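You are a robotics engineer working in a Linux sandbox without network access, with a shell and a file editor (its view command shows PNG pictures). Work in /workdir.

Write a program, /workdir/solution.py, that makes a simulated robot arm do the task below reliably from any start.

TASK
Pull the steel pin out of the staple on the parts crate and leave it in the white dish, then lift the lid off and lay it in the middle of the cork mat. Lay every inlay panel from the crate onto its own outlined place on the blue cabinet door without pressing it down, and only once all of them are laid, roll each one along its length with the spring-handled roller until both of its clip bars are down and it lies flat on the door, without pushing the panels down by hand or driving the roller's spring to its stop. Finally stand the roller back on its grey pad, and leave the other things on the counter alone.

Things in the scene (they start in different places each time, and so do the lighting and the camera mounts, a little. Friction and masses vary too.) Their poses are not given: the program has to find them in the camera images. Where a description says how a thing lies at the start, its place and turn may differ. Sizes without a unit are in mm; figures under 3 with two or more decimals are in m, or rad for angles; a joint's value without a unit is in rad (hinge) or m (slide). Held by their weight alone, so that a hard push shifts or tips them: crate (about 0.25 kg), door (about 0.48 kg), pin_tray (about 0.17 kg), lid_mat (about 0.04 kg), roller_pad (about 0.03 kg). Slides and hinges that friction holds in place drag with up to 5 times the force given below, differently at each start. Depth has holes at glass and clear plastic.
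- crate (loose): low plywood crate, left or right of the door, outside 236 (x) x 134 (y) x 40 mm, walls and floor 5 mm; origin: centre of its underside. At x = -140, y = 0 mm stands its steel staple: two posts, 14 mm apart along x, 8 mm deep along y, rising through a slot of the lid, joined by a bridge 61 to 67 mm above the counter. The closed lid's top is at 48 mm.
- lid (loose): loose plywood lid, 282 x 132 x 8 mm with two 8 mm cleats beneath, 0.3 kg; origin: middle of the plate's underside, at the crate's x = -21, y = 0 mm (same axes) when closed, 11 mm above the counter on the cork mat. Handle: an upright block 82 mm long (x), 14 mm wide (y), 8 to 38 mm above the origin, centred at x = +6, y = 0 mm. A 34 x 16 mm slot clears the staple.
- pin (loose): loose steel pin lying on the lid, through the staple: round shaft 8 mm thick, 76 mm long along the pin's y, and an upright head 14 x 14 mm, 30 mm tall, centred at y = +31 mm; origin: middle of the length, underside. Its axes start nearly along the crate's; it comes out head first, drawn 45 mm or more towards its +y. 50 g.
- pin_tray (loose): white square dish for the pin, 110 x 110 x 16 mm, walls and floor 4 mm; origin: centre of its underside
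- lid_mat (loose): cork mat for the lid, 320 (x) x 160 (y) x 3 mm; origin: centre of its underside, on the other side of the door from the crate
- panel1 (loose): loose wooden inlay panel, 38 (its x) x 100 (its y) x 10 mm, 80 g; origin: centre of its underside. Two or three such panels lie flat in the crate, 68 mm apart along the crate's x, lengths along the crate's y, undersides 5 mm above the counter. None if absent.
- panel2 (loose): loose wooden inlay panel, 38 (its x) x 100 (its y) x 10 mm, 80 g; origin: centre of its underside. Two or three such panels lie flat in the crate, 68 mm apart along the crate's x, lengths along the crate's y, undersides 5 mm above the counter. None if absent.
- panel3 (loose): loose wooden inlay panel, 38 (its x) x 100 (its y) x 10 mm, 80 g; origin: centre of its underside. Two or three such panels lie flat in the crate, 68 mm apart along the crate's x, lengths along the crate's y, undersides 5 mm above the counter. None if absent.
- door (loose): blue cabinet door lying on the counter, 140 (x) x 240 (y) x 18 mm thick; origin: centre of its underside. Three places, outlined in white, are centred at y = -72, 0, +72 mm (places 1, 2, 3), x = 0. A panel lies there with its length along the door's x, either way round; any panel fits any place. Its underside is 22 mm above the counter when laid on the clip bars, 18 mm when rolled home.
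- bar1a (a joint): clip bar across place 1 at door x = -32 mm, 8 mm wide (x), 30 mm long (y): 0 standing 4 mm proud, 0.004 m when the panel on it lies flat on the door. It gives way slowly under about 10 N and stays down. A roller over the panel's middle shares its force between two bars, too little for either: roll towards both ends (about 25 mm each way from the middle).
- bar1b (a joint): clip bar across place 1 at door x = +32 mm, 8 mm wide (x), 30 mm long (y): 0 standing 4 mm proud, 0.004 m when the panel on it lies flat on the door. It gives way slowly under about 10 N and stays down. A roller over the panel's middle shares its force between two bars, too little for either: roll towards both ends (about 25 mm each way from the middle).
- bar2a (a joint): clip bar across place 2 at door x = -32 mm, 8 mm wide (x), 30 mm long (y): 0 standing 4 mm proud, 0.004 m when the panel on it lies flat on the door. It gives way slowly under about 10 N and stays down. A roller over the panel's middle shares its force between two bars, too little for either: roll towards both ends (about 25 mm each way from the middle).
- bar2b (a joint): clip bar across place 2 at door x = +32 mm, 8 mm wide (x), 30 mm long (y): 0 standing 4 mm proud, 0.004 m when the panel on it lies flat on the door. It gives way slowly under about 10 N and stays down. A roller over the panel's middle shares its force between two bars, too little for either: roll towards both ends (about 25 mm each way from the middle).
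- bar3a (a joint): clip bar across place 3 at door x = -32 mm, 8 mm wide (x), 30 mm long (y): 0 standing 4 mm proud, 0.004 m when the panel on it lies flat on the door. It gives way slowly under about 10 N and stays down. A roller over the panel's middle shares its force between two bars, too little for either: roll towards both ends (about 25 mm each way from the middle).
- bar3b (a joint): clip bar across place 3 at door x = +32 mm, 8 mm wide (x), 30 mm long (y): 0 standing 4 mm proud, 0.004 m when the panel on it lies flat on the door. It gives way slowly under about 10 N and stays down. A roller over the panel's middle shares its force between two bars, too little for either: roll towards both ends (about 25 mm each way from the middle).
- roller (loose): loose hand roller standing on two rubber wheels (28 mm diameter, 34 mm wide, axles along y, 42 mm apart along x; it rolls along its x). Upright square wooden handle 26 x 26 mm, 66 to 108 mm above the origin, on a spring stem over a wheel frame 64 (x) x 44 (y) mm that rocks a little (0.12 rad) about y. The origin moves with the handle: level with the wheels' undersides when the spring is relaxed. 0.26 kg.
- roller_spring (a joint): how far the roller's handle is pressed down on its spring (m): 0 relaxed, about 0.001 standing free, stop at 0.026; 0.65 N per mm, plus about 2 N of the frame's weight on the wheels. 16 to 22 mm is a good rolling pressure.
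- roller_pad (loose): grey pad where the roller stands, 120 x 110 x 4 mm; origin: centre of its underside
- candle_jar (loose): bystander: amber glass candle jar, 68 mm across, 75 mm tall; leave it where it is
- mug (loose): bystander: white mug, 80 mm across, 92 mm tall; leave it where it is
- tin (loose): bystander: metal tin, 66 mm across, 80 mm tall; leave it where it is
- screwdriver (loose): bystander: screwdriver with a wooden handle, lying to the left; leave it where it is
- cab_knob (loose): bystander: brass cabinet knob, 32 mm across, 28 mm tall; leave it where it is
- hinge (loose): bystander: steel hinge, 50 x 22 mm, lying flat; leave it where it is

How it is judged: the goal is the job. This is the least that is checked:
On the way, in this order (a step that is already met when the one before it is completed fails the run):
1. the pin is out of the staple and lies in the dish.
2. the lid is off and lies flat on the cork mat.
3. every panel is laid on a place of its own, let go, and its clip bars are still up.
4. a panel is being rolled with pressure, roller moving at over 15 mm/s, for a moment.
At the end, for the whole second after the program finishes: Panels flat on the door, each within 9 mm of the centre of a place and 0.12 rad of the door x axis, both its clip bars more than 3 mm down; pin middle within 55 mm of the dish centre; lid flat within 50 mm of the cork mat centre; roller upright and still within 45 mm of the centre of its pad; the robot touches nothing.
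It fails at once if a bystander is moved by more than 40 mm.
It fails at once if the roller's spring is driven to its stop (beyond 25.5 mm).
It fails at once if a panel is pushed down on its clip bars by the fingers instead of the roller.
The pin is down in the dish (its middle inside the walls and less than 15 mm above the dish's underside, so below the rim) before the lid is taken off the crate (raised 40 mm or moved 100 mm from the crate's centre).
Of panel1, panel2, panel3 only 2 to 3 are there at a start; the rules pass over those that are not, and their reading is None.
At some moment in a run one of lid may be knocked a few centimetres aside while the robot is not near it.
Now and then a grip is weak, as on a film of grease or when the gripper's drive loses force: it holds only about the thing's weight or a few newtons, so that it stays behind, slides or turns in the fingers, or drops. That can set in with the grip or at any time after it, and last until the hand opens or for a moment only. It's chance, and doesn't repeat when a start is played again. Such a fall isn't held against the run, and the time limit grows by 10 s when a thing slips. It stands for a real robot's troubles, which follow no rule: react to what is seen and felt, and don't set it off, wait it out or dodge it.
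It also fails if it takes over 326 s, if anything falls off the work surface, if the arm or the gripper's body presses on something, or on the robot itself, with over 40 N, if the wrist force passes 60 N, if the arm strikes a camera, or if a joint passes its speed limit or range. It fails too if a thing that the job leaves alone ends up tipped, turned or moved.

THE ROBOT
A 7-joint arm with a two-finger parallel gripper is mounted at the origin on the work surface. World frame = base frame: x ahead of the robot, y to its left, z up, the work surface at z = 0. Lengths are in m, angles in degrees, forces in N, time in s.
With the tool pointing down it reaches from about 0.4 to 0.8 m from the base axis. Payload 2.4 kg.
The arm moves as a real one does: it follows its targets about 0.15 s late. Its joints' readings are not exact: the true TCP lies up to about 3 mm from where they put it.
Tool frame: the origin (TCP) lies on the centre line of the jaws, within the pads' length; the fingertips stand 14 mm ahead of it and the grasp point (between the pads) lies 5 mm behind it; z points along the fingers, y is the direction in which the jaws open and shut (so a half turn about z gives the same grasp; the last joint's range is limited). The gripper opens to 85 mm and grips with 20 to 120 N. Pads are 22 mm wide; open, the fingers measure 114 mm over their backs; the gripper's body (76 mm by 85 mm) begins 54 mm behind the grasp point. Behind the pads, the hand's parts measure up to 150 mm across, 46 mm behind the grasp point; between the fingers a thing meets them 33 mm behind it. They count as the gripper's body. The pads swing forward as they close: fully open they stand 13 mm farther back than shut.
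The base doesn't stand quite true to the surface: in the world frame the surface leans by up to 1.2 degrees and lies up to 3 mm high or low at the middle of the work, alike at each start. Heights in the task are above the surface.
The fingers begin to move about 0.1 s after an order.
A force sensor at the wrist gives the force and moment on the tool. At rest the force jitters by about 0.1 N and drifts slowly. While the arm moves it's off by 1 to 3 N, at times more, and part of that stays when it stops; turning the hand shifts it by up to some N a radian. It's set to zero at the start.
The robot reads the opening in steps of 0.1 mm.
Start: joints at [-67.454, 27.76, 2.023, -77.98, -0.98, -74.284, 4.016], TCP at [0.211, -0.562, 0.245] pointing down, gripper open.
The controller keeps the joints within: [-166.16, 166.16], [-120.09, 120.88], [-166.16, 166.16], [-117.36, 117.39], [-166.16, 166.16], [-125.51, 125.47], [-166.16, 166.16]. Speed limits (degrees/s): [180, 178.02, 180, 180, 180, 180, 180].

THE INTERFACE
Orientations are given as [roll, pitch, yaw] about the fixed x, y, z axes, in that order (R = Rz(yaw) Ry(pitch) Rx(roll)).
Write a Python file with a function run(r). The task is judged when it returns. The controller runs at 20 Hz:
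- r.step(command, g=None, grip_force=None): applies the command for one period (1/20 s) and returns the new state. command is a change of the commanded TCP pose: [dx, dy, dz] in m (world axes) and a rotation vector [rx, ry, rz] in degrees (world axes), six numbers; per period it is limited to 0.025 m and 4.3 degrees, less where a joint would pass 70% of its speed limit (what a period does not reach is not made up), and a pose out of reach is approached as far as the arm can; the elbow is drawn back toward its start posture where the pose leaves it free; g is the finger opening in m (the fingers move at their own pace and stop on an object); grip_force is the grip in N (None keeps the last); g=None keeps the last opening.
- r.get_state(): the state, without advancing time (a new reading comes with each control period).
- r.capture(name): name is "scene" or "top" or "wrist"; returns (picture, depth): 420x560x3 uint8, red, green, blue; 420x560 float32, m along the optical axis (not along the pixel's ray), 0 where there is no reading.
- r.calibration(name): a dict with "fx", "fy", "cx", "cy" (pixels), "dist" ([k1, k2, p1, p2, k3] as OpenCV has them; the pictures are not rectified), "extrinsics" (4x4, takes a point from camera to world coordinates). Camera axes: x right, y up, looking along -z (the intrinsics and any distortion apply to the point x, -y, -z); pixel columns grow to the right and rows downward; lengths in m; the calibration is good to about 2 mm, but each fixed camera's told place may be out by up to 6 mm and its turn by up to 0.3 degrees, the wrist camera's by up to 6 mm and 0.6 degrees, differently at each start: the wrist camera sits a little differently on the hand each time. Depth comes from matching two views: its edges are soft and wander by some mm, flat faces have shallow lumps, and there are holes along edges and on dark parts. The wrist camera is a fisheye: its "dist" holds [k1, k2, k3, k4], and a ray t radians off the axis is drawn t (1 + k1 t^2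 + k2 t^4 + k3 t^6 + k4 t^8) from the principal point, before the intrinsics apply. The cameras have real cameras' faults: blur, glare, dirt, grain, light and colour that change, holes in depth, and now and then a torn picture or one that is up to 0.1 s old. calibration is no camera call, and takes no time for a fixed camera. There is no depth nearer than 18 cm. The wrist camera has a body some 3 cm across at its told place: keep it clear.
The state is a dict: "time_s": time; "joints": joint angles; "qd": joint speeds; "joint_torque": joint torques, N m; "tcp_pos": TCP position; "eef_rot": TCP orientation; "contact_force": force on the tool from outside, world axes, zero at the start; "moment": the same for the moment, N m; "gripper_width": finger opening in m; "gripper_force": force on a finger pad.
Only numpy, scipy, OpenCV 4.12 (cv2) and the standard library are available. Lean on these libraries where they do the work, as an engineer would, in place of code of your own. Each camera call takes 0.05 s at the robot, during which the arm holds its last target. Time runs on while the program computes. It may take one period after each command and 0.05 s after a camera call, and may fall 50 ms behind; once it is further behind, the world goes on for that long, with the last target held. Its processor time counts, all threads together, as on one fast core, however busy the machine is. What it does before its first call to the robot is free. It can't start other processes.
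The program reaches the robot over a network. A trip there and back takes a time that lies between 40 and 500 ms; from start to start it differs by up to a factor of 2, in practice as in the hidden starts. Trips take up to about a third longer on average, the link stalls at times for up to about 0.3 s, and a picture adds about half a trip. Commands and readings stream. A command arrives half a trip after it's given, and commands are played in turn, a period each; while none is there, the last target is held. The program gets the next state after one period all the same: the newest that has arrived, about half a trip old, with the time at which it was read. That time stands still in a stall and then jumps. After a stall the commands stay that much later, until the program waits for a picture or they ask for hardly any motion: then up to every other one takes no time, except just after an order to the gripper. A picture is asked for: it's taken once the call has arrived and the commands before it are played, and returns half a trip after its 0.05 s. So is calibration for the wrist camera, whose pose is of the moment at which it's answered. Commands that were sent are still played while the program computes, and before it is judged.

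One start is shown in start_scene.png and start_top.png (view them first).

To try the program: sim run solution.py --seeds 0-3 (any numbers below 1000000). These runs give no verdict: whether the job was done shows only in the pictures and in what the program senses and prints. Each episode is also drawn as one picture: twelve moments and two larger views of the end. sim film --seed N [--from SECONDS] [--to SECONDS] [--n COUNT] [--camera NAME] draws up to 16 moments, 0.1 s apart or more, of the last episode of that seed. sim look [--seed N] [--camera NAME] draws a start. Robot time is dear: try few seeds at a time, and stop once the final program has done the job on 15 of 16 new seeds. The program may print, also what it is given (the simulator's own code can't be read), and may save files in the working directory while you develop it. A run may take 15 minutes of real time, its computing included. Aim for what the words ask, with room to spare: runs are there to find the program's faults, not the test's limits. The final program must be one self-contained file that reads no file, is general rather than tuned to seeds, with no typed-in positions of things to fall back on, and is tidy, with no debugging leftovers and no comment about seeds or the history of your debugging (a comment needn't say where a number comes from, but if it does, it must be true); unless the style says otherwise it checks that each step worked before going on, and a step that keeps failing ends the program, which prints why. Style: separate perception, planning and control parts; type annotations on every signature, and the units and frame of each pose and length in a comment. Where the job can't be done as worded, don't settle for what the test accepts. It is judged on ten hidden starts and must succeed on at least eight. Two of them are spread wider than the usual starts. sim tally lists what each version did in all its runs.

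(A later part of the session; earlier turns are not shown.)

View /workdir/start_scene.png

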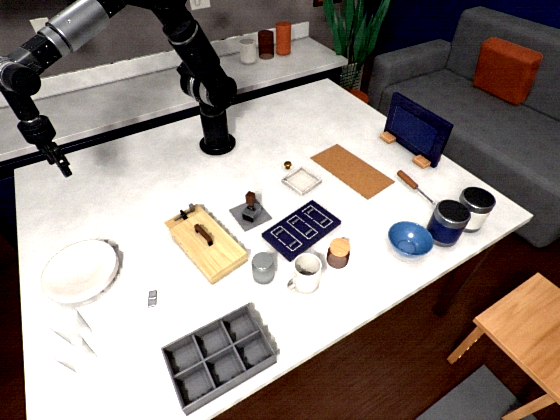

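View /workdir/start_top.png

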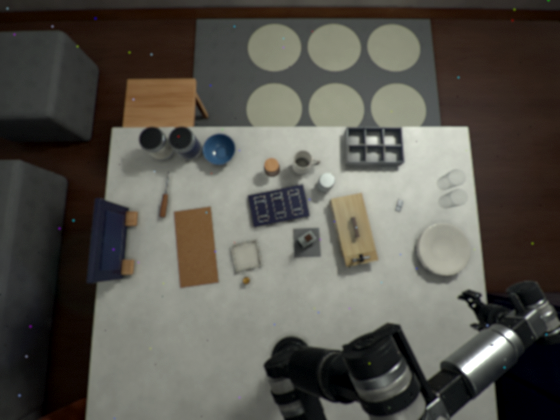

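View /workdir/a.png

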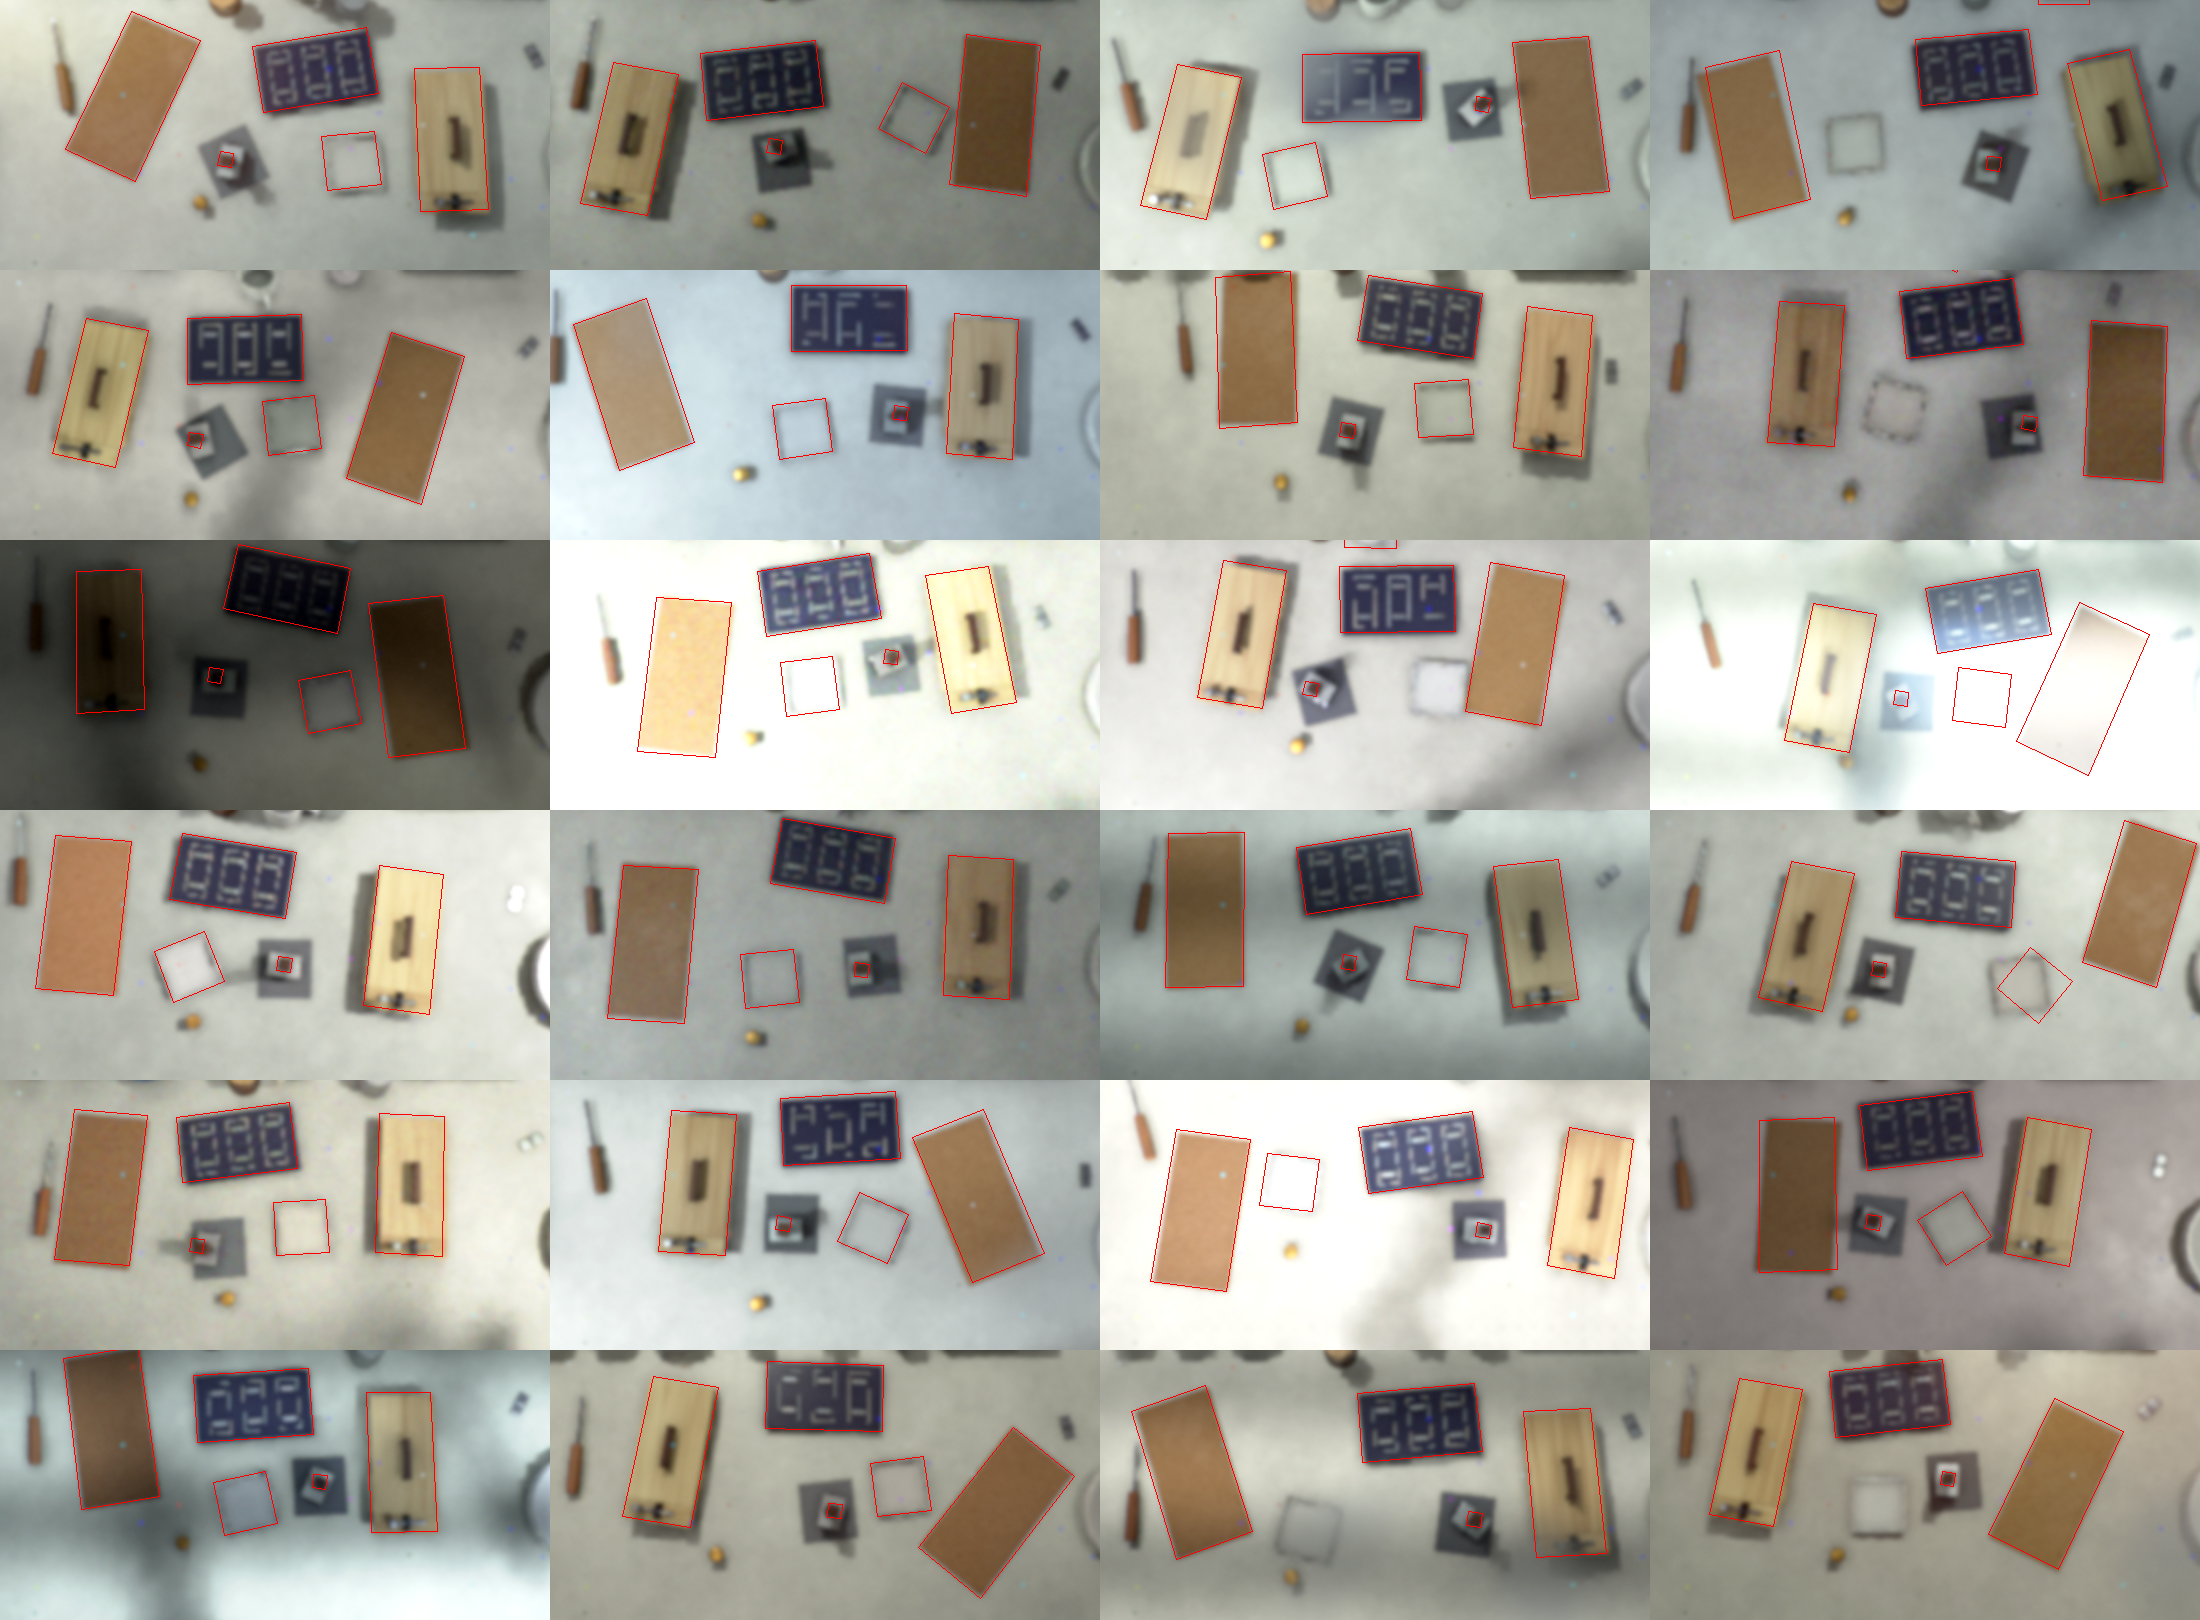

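```bash
cd /workdir; python3 - <<'E'
p='src/c_perc.py';s=open(p).read()
a=s.index("    taken: list[tuple[Pose");
s=s[:a]+'''    points = views[0].sample(1)
    heights = into(counter, points)[:, 2]
    tall = cKDTree(points[heights > 0.030, :2])
    taken: list[tuple[Pose, tuple[float, float]]] = []

    def find(name: str, shape: Shape, span: float, least: float) -> Pose:
        """The best fit within reach that keeps off the things already found; low things keep off tall ones."""
        room = 0.4 * min(shape[0].size)

        def allowed(spots: Array) -> Array:
            distance = np.hypot(spots[..., 0], spots[..., 1])
            rules = [distance > REACH[0], distance < REACH[1], spots[..., 0] > 0.2]
            rules += [outside(spots, thing, size, room) for thing, size in taken]
            if shape[0].top < 0.010:
                rules.append(np.isinf(tall.query(spots[..., :2], distance_upper_bound=1.2 * room)[0]))
            return np.all(rules, axis=0)

        rough = search(views, shape, counter, 0.6, turns(span, 0.17), 0.008, allowed)
        match = search(views, shape, rough.pose, 0.016, turns(0.3, 0.03), 0.004)
        if match.score < least:
            raise StepFailed(f"the fixed cameras do not show the {name} (score {match.score:.2f})")
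        taken.append((match.pose, PAD[0].size if shape is FAR_ROLLER else shape[0].size))
        SCORES.append((round(match.score, 2), round(search(views, shape, counter, 0.6, turns(span, 0.17), 0.008, allowed).score,2))) #DBG
        return match.pose

    lid = find("crate", FAR_LID, np.pi, 0.45)
    door = find("door", FAR_DOOR, np.pi, 0.4)
    roller = find("roller", FAR_ROLLER, 0.0, 0.3)
    mat = find("mat", FAR_MAT, np.pi, 0.12)
    dish = find("dish", FAR_DISH, np.pi / 2, 0.15)
    rest = np.all([heights > 0.015, heights < 0.15, *[outside(points, *each, 0.02) for each in taken]], axis=0)
    return Layout(counter, lid @ pose(CRATE_X), lid @ pose(z=LID_CLOSED), door, dish, mat,
                  roller @ pose(z=PAD_TOP - SPRING_FREE), roller, np.column_stack([points[rest, :2], heights[rest]]))


'''
open(p,'w').write(s)
p='src/a_head.py';s=open(p).read()
s=s.replace("from scipy.spatial.transform","from scipy.spatial import cKDTree\nfrom scipy.spatial.transform")
open(p,'w').write(s)
p='src/b_models.py';s=open(p).read()
s=s.replace("0.007, soft=0.0035, hide=0.008","0.0065, soft=0.004, hide=0.008").replace("0.0045, soft=0.003, hide=0.004","0.0035, soft=0.002, hide=0.006")
open(p,'w').write(s)
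E
OMP_NUM_THREADS=1 python3 t1.py
cat > src/d_ctrl.py <<'E'
# ======================================================================================
# Control
# ======================================================================================

PERIOD = 0.05                               # s
TOOL_IN_HAND = rigid(Rotation.from_rotvec([np.pi, 0, 0]), np.array([0, 0, 0.014]))
HAND_IN_TOOL = np.linalg.inv(TOOL_IN_HAND)
FAST, CARRY, NEAR, CREEP = 0.35, 0.25, 0.05, 0.006   # m/s
ACCELERATION = 0.9                          # m/s^2
TURN_RATE = 1.3                             # rad/s
SERVO_LAG = 0.35                            # s from the last command until the arm is at rest


def angles_of(hand: Pose) -> Array:
    """Roll, pitch and yaw (rad), the yaw within a half turn of the hand's bearing from the base,
    so that a path between two such sets never takes the last joint through its stop."""
    angles = Rotation.from_matrix(hand[:3, :3]).as_euler("xyz")
    bearing = np.arctan2(hand[1, 3], hand[0, 3])
    angles[2] = bearing + wrap(angles[2] - bearing)
    return angles


class Arm:
    """Streams straight moves of the hand frame, works the gripper and reads the wrist force."""

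    def __init__(self, robot: Any) -> None:
        self.robot = robot
        self.state: dict[str, Any] = robot.get_state()
        self.target: Pose = self.hand()     # where the commands sent so far take the hand

    def hand(self) -> Pose:
        """The hand's pose by the joints' readings."""
        tool = rigid(Rotation.from_euler("xyz", self.state["eef_rot"], degrees=True), self.state["tcp_pos"])
        return tool @ HAND_IN_TOOL

    def time(self) -> float:
        """Time of the latest reading (s)."""
        return float(self.state["time_s"])

    def force(self) -> Array:
        """Force on the hand from outside (N, world axes), with the sensor's drifting offset."""
        return np.asarray(self.state["contact_force"], float)

    def width(self) -> float:
        """Opening of the fingers (m)."""
        return float(self.state["gripper_width"])

    def step(self, goal: Pose) -> None:
        """Command the hand to `goal`, one period's travel away."""
        start, end = self.target @ TOOL_IN_HAND, goal @ TOOL_IN_HAND
        turn = Rotation.from_matrix(end[:3, :3] @ start[:3, :3].T).as_rotvec(degrees=True)
        self.state = self.robot.step([*(end[:3, 3] - start[:3, 3]), *turn])
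        self.target = goal

    def hold(self, seconds: float) -> Array:
        """Stay put until the readings are this much newer; returns their mean force (N, world axes)."""
        until, forces = self.time() + seconds - 0.01, []
        while self.time() < until:
            self.step(self.target)
            forces.append(self.force())
        return np.mean(forces, axis=0)

    def move(self, goal: Pose, speed: float = FAST, stop: Callable[[], bool] | None = None) -> bool:
        """Stream a straight move at up to `speed` (m/s). Returns False if `stop` cut it short."""
        start, first = self.target[:3, 3], angles_of(self.target)
        shift, turn = goal[:3, 3] - start, angles_of(goal) - first
        length, angle = np.linalg.norm(shift), np.linalg.norm(turn)
        cruise = max(length / speed, angle / TURN_RATE, PERIOD)
        ramp = max(length / cruise / ACCELERATION, 0.3 * angle / cruise / TURN_RATE, PERIOD)
        shares = np.convolve(np.ones(int(np.ceil(cruise / PERIOD))), np.ones(int(np.ceil(ramp / PERIOD))))
        for done in np.cumsum(shares) / shares.sum():
            self.step(rigid(Rotation.from_euler("xyz", first + done * turn), start + done * shift))
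            if stop is not None and stop():
                return False
        return True

    def settle(self, stop: Callable[[], bool] | None = None) -> bool:
        """Wait until all commands are played and the arm rests. Returns False if `stop` came true."""
        self.robot.calibration("wrist")     # answered only after the commands before it
        self.state = self.robot.get_state()
        played = self.time()
        while self.time() < played + SERVO_LAG or (np.abs(self.state["qd"]).max() > 1.0 and self.time() < played + 1):
            if stop is not None and stop():
                return False
            self.step(self.target)
        return True

    def arrive(self, goal: Pose, speed: float = FAST) -> None:
        """Move through free space, come to rest, and make up whatever the arm fell short by."""
        for _ in range(3):
            self.move(goal, speed)
            self.settle()
            self.target = self.hand()
            if np.linalg.norm(self.target[:3, 3] - goal[:3, 3]) < 0.003:
                return

    def feel(self, goal: Pose, speed: float, limit: float) -> Pose | None:
        """Move from rest towards `goal` until something resists with `limit` (N).
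        Returns the hand's pose at that touch, to which it has gone back, or None if the way was free."""
        ahead = goal[:3, 3] - self.target[:3, 3]
        ahead /= np.linalg.norm(ahead) + 1e-9
        offset = self.hold(2 * PERIOD)

        def resisted() -> bool:
            return bool((offset - self.force()) @ ahead > limit)

        if self.move(goal, speed, resisted) and self.settle(resisted):
            return None
        touch = self.hand()
        self.move(touch, FAST)
        self.settle()
        return touch

    def preset(self, width: float, force: float = 40.0) -> None:
        """Order an opening (m) and a grip force (N) without waiting for the fingers."""
        self.state = self.robot.step([0.0] * 6, g=width, grip_force=force)

    def fingers(self, width: float, force: float = 40.0) -> float:
        """Order an opening (m) and a grip force (N) and wait for the fingers. Returns the opening (m)."""
        self.preset(width, force)
        self.settle()
        for _ in range(20):
            before = self.width()
            self.hold(3 * PERIOD)
            if abs(self.width() - before) < 0.0003:
                break
        return self.width()


class Cameras:
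    """Takes views, and keeps the wrist camera's place on the hand."""

    def __init__(self, arm: Arm) -> None:
        self.arm = arm
        calibration = arm.robot.calibration("wrist")
        self.lens = Lens(calibration, fisheye=True)
        self.mount: Pose = relative(arm.hand(), np.asarray(calibration["extrinsics"]))  # camera in the hand frame

    def fixed(self, name: str) -> View:
        """A view from a fixed camera, averaged over a few pictures."""
        calibration = self.arm.robot.calibration(name)
        depths = [self.arm.robot.capture(name)[1] for _ in range(3)]
        return View(Lens(calibration, fisheye=False), depths, np.asarray(calibration["extrinsics"]), 0.8)

    def wrist(self) -> View:
        """A view from the wrist camera; the arm must be at rest."""
        depth = self.arm.robot.capture("wrist")[1]
        self.arm.state = self.arm.robot.get_state()
        return View(self.lens, [depth], self.arm.hand() @ self.mount, 0.7)


E
cat > src/dbg.py <<'E'

import pickle as _pk, time as _time
SCORES=[]
np.set_printoptions(precision=4,suppress=True,linewidth=170)
class _Spy:
    def __init__(s,r): s.r=r; s.log=[]; s.views=[]; s.key=None; s.g=None
    def step(s,c,g=None,grip_force=None):
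        st=s.r.step(c,g=g,grip_force=grip_force); s.log.append((st,list(c),g)); return st
    def get_state(s): return s.r.get_state()
    def calibration(s,n):
        c=s.r.calibration(n)
        if n=='top' and s.key is None: s.key='%05d'%(int(abs(c['extrinsics'][0,3])*1e7)%100000)
        if n=='wrist': s.wc=c
        return c
    def capture(s,n):
        im,d=s.r.capture(n); s.im,s.d=im,d; return im,d
_w=Cameras.wrist
def _wrist(self):
    v=_w(self); r=self.arm.robot
    r.views.append(dict(im=r.im,d=r.d,cam=v.camera,t=self.arm.time(),hand=self.arm.hand())); return v
Cameras.wrist=_wrist
_run=run
def run(r):
    global SPY
    SPY=s=_Spy(r)
    try: _run(s)
    finally:
        print('KEY',s.key); _pk.dump(dict(log=s.log,views=s.views,wc=s.wc),open(f'data/run_{s.key}.pkl','wb'))
E
cat > src/probe2.py <<'E'
def run(r):
    arm=Arm(r);cam=Cameras(arm);L=survey([cam.fixed('top'),cam.fixed('scene')])
    def look(T,top,yaw,dist):
        h=onto(L.counter,T,top)@pose(yaw=yaw)@pose(0.12*dist-cam.mount[0,3],-cam.mount[1,3],dist-cam.mount[2,3])
        up=arm.target.copy();up[2,3]=max(up[2,3],.14,h[2,3]);arm.move(up);u2=h.copy();u2[2,3]=up[2,3];arm.move(u2)
        arm.arrive(h);v=cam.wrist();print('look',arm.time(),arm.state['joints'],arm.hand()[:3,3]-h[:3,3]);return v
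    v=look(L.door,.018,0,.28);g=v.counter(L.counter,.0006);m=locate(v,DOOR,onto(g,L.door),.03,.3);print(m)
    D=seat(v,DOOR[0],m.pose)
    arm.preset(0.0);arm.arrive(D@pose(z=.018+.012));i=len(r.log)
    t=arm.feel(D@pose(z=.018-.010),.005,3);print(relative(D,t)[:3,3])
    for st,c,_ in r.log[i:][-26:]:print(st['time_s'],st['tcp_pos'],st['contact_force'],round(c[2]*1000,2))
    arm.move(D@pose(z=.15));arm.preset(.085)
    look(L.dish,0,0,.25);look(L.roller,.108,0,.21);look(L.roller,.108,1.57,.21)
    s=np.sign(L.lid[1,3])*np.pi/2
    look(L.lid,.048,s,.28);look(L.lid@pose(STAPLE_X,.02),.078,s,.21);look(L.lid@pose(STAPLE_X,.02),.078,0,.21)
    look(L.mat,0,-s,.32)
E
cat src/{a_head,b_models,c_perc,d_ctrl,probe2,dbg}.py > dev.py; time sim run dev.py --seeds 1
```

```text
[(0.83, 0.24), (0.81, 0.28), (0.74, 0.18), (0.52, 0.24), (0.37, 0.21)] 0.48 [0.407 0.124] [ 0.41  -0.123]
[(0.8, 0.22), (0.81, 0.29), (0.6, 0.22), (0.46, 0.29), (0.35, 0.2)] 0.46 [0.451 0.104] [ 0.519 -0.176]
[(0.78, 0.22), (0.8, 0.3), (0.71, 0.19), (0.44, 0.26), (0.37, 0.18)] 0.49 [ 0.531 -0.192] [0.403 0.169]
[(0.73, 0.22), (0.75, 0.3), (0.57, 0.26), (0.37, 0.24), (0.33, 0.22)] 0.48 [ 0.411 -0.104] [0.459 0.167]
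[(0.76, 0.23), (0.75, 0.27), (0.69, 0.22), (0.51, 0.29), (0.33, 0.18)] 0.5 [0.407 0.18 ] [ 0.442 -0.003]
[(0.8, 0.21), (0.79, 0.29), (0.69, 0.18), (0.42, 0.26), (0.38, 0.16)] 0.52 [ 0.447 -0.128] [0.419 0.063]
[(0.85, 0.23), (0.79, 0.28), (0.7, 0.19), (0.39, 0.26), (0.43, 0.2)] 0.47 [0.423 0.08 ] [ 0.475 -0.105]
[(0.79, 0.22), (0.77, 0.29), (0.62, 0.18), (0.5, 0.25), (0.28, 0.24)] 0.48 [ 0.447 -0.188] [0.481 0.072]
[(0.77, 0.22), (0.76, 0.29), (0.65, 0.19), (0.49, 0.27), (0.41, 0.19)] 0.48 [0.467 0.112] [ 0.424 -0.116]
[(0.84, 0.23), (0.74, 0.26), (0.64, 0.2), (0.42, 0.26), (0.36, 0.23)] 0.66 [ 0.511 -0.108] [0.466 0.051]
[(0.8, 0.22), (0.77, 0.31), (0.54, 0.18), (0.4, 0.25), (0.32, 0.23)] 0.77 [0.423 0.128] [ 0.434 -0.117]
[(0.8, 0.21), (0.8, 0.3), (0.59, 0.19), (0.52, 0.31), (0.51, 0.23)] 0.73 [0.423 0.076] [ 0.428 -0.085]
[(0.83, 0.23), (0.79, 0.28), (0.73, 0.18), (0.48, 0.27), (0.38, 0.19)] 0.74 [ 0.435 -0.004] [0.432 0.188]
[(0.82, 0.23), (0.74, 0.26), (0.62, 0.19), (0.48, 0.29), (0.44, 0.19)] 0.74 [ 0.427 -0.044] [0.411 0.145]
[(0.82, 0.23), (0.8, 0.29), (0.57, 0.22), (0.4, 0.24), (0.43, 0.2)] 0.79 [0.419 0.06 ] [ 0.436 -0.115]
[(0.8, 0.23), (0.82, 0.29), (0.62, 0.19), (0.49, 0.25), (0.29, 0.23)] 0.69 [0.411 0.12 ] [ 0.383 -0.184]
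[(0.79, 0.23), (0.77, 0.29), (0.59, 0.22), (0.44, 0.33), (0.38, 0.18)] 0.59 [0.423 0.176] [ 0.459 -0.023]
[(0.76, 0.22), (0.76, 0.29), (0.66, 0.22), (0.49, 0.36), (0.35, 0.23)] 0.54 [0.443 0.116] [ 0.44 -0.06]
[(0.85, 0.23), (0.83, 0.26), (0.71, 0.22), (0.5, 0.3), (0.32, 0.26)] 0.47 [ 0.427 -0.176] [0.52  0.212]
[(0.83, 0.24), (0.73, 0.26), (0.62, 0.19), (0.42, 0.26), (0.33, 0.25)] 0.53 [0.471 0.108] [ 0.469 -0.049]
[(0.82, 0.23), (0.81, 0.28), (0.64, 0.22), (0.36, 0.26), (0.39, 0.23)] 0.56 [ 0.467 -0.084] [0.426 0.059]
[(0.79, 0.22), (0.81, 0.29), (0.57, 0.23), (0.46, 0.18), (0.39, 0.2)] 0.51 [ 0.439 -0.008] [ 0.488 -0.148]
[(0.84, 0.22), (0.82, 0.3), (0.73, 0.19), (0.47, 0.27), (0.3, 0.23)] 0.52 [ 0.403 -0.152] [0.391 0.168]
[(0.81, 0.22), (0.8, 0.3), (0.71, 0.2), (0.46, 0.27), (0.32, 0.28)] 0.46 [ 0.467 -0.028] [0.419 0.111]
seed 1: ran (34.23 s, 0.4 s of it while the program computed)
  peaks (forces smoothed over 0.04 s; joint_speed as a share of its limit): {'wrist_N': 8.17, 'joint_speed': 0.4}
  printed:
    look 5.1667 [-14.5978  28.3571  10.739  -88.3043  -5.9379 -64.5113  -6.6059] [ 0.0001 -0.0004  0.0009]
    Match(pose=array([[ 0.9937, -0.1103,  0.0182,  0.6117],
           [ 0.1102,  0.9939,  0.0047, -0.0788],
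           [-0.0186, -0.0027,  0.9998,  0.0002],
           [ 0.    ,  0.    ,  0.    ,  1.    ]]), score=0.9323623180389404)
    [-0.     -0.      0.0172]
    9.2583 [ 0.6124 -0.0787  0.0354] [0.8785 3.0791 0.2805] -0.25
    9.3083 [ 0.6124 -0.0787  0.0351] [0.8546 3.1821 0.0722] -0.25
    9.35 [ 0.6123 -0.0787  0.0349] [0.7642 3.0158 0.1802] -0.25
    9.4083 [ 0.6123 -0.0787  0.0346] [0.7837 3.2035 0.1037] -0.25
    9.4583 [ 0.6123 -0.0787  0.0344] [ 0.8504  3.0744 -0.099 ] -0.25
    9.5083 [ 0.6123 -0.0787  0.0341] [0.8285 2.9914 0.1026] -0.25
    9.5583 [ 0.6123 -0.0787  0.0339] [1.0084 3.1358 0.2611] -0.25
    9.6 [ 0.6123 -0.0787  0.0337] [0.9056 3.1986 0.2561] -0.25
    9.6583 [ 0.6123 -0.0787  0.0334] [0.7914 2.962  0.2889] -0.25
    9.7083 [ 0.6123 -0.0787  0.0332] [0.9789 3.2026 0.299 ] -0.25
    9.7583 [ 0.6123 -0.0787  0.0329] [0.8531 3.0968 0.3442] -0.25
    9.8083 [ 0.6123 -0.0787  0.0327] [0.8335 2.9868 0.3991] -0.25
    9.8583 [ 0.6123 -0.0787  0.0324] [0.7676 3.0567 0.2497] -0.25
    9.9 [ 0.6123 -0.0787  0.0322] [0.658  3.0121 0.1277] -0.25
    9.9417 [ 0.6123 -0.0787  0.032 ] [0.6333 3.0774 0.0366] -0.25
    10.0 [ 0.6123 -0.0787  0.0317] [ 0.7753  3.0676 -0.0152] -0.25
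    10.0583 [ 0.6123 -0.0787  0.0314] [0.8187 3.0833 0.3296] -0.25
    10.1083 [ 0.6123 -0.0787  0.0314] [-0.9816  3.6111  5.1246] -0.25
    10.15 [ 0.6123 -0.0787  0.0314] [-1.1515  3.6782  5.524 ] 1.25
    10.2917 [ 0.6123 -0.0787  0.0314] [-0.8918  3.4938  4.9813] 0.0
    10.3417 [ 0.6123 -0.0787  0.0314] [-0.391   3.354   3.4701] 0.0
    10.3917 [ 0.6123 -0.0787  0.0314] [-0.1688  3.1599  2.6197] 0.0
    10.4417 [ 0.6123 -0.0787  0.0314] [0.2558 3.0294 1.9073] 0.0
    10.4917 [ 0.6123 -0.0787  0.0314] [0.1379 3.1161 2.2755] 0.0
    10.5417 [ 0.6123 -0.0787  0.0314] [-0.395   3.2272  2.9349] 0.0
    10.5917 [ 0.6123 -0.0787  0.0314] [-0.5021  3.3313  3.0815] 0.0
    look 14.375 [  24.975    18.4262   -2.1073 -111.9674    0.9816  -50.3936   20.1108] [ 0.  0. -0.]
    look 16.8 [   5.9855    8.9504  -19.4911 -113.3186    3.0034  -58.9751   -7.156 ] [-0.      0.0003  0.    ]
    look 19.025 [  -9.9173   15.6157   -6.7739 -104.3582    1.6214  -60.7893  -99.3267] [ 0.0001 -0.0006 -0.0001]
    look 23.0583 [-19.472   29.8599 -16.6904 -84.1819   8.2635 -67.724   41.659 ] [0.0001 0.0002 0.0001]
    look 25.6333 [ -26.6942   19.8667  -14.0868 -104.2549    4.8732  -56.9559   36.3475] [ 0.  0. -0.]
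    look 28.6333 [ -46.3781   21.4769    0.0172 -100.2511   -0.8369  -58.6274  -56.9101] [-0. -0.  0.]
    look 32.8917 [ 24.7196  30.3823  17.2972 -82.1991  -8.9055 -69.5415 -56.2497] [-0.0001 -0.0001 -0.    ]
    KEY 64681
seed 1 drawn, picture: /workdir/pics/film_26_1.png
1 run

real	1m16.517s
user	0m0.032s
sys	0m0.023s
```

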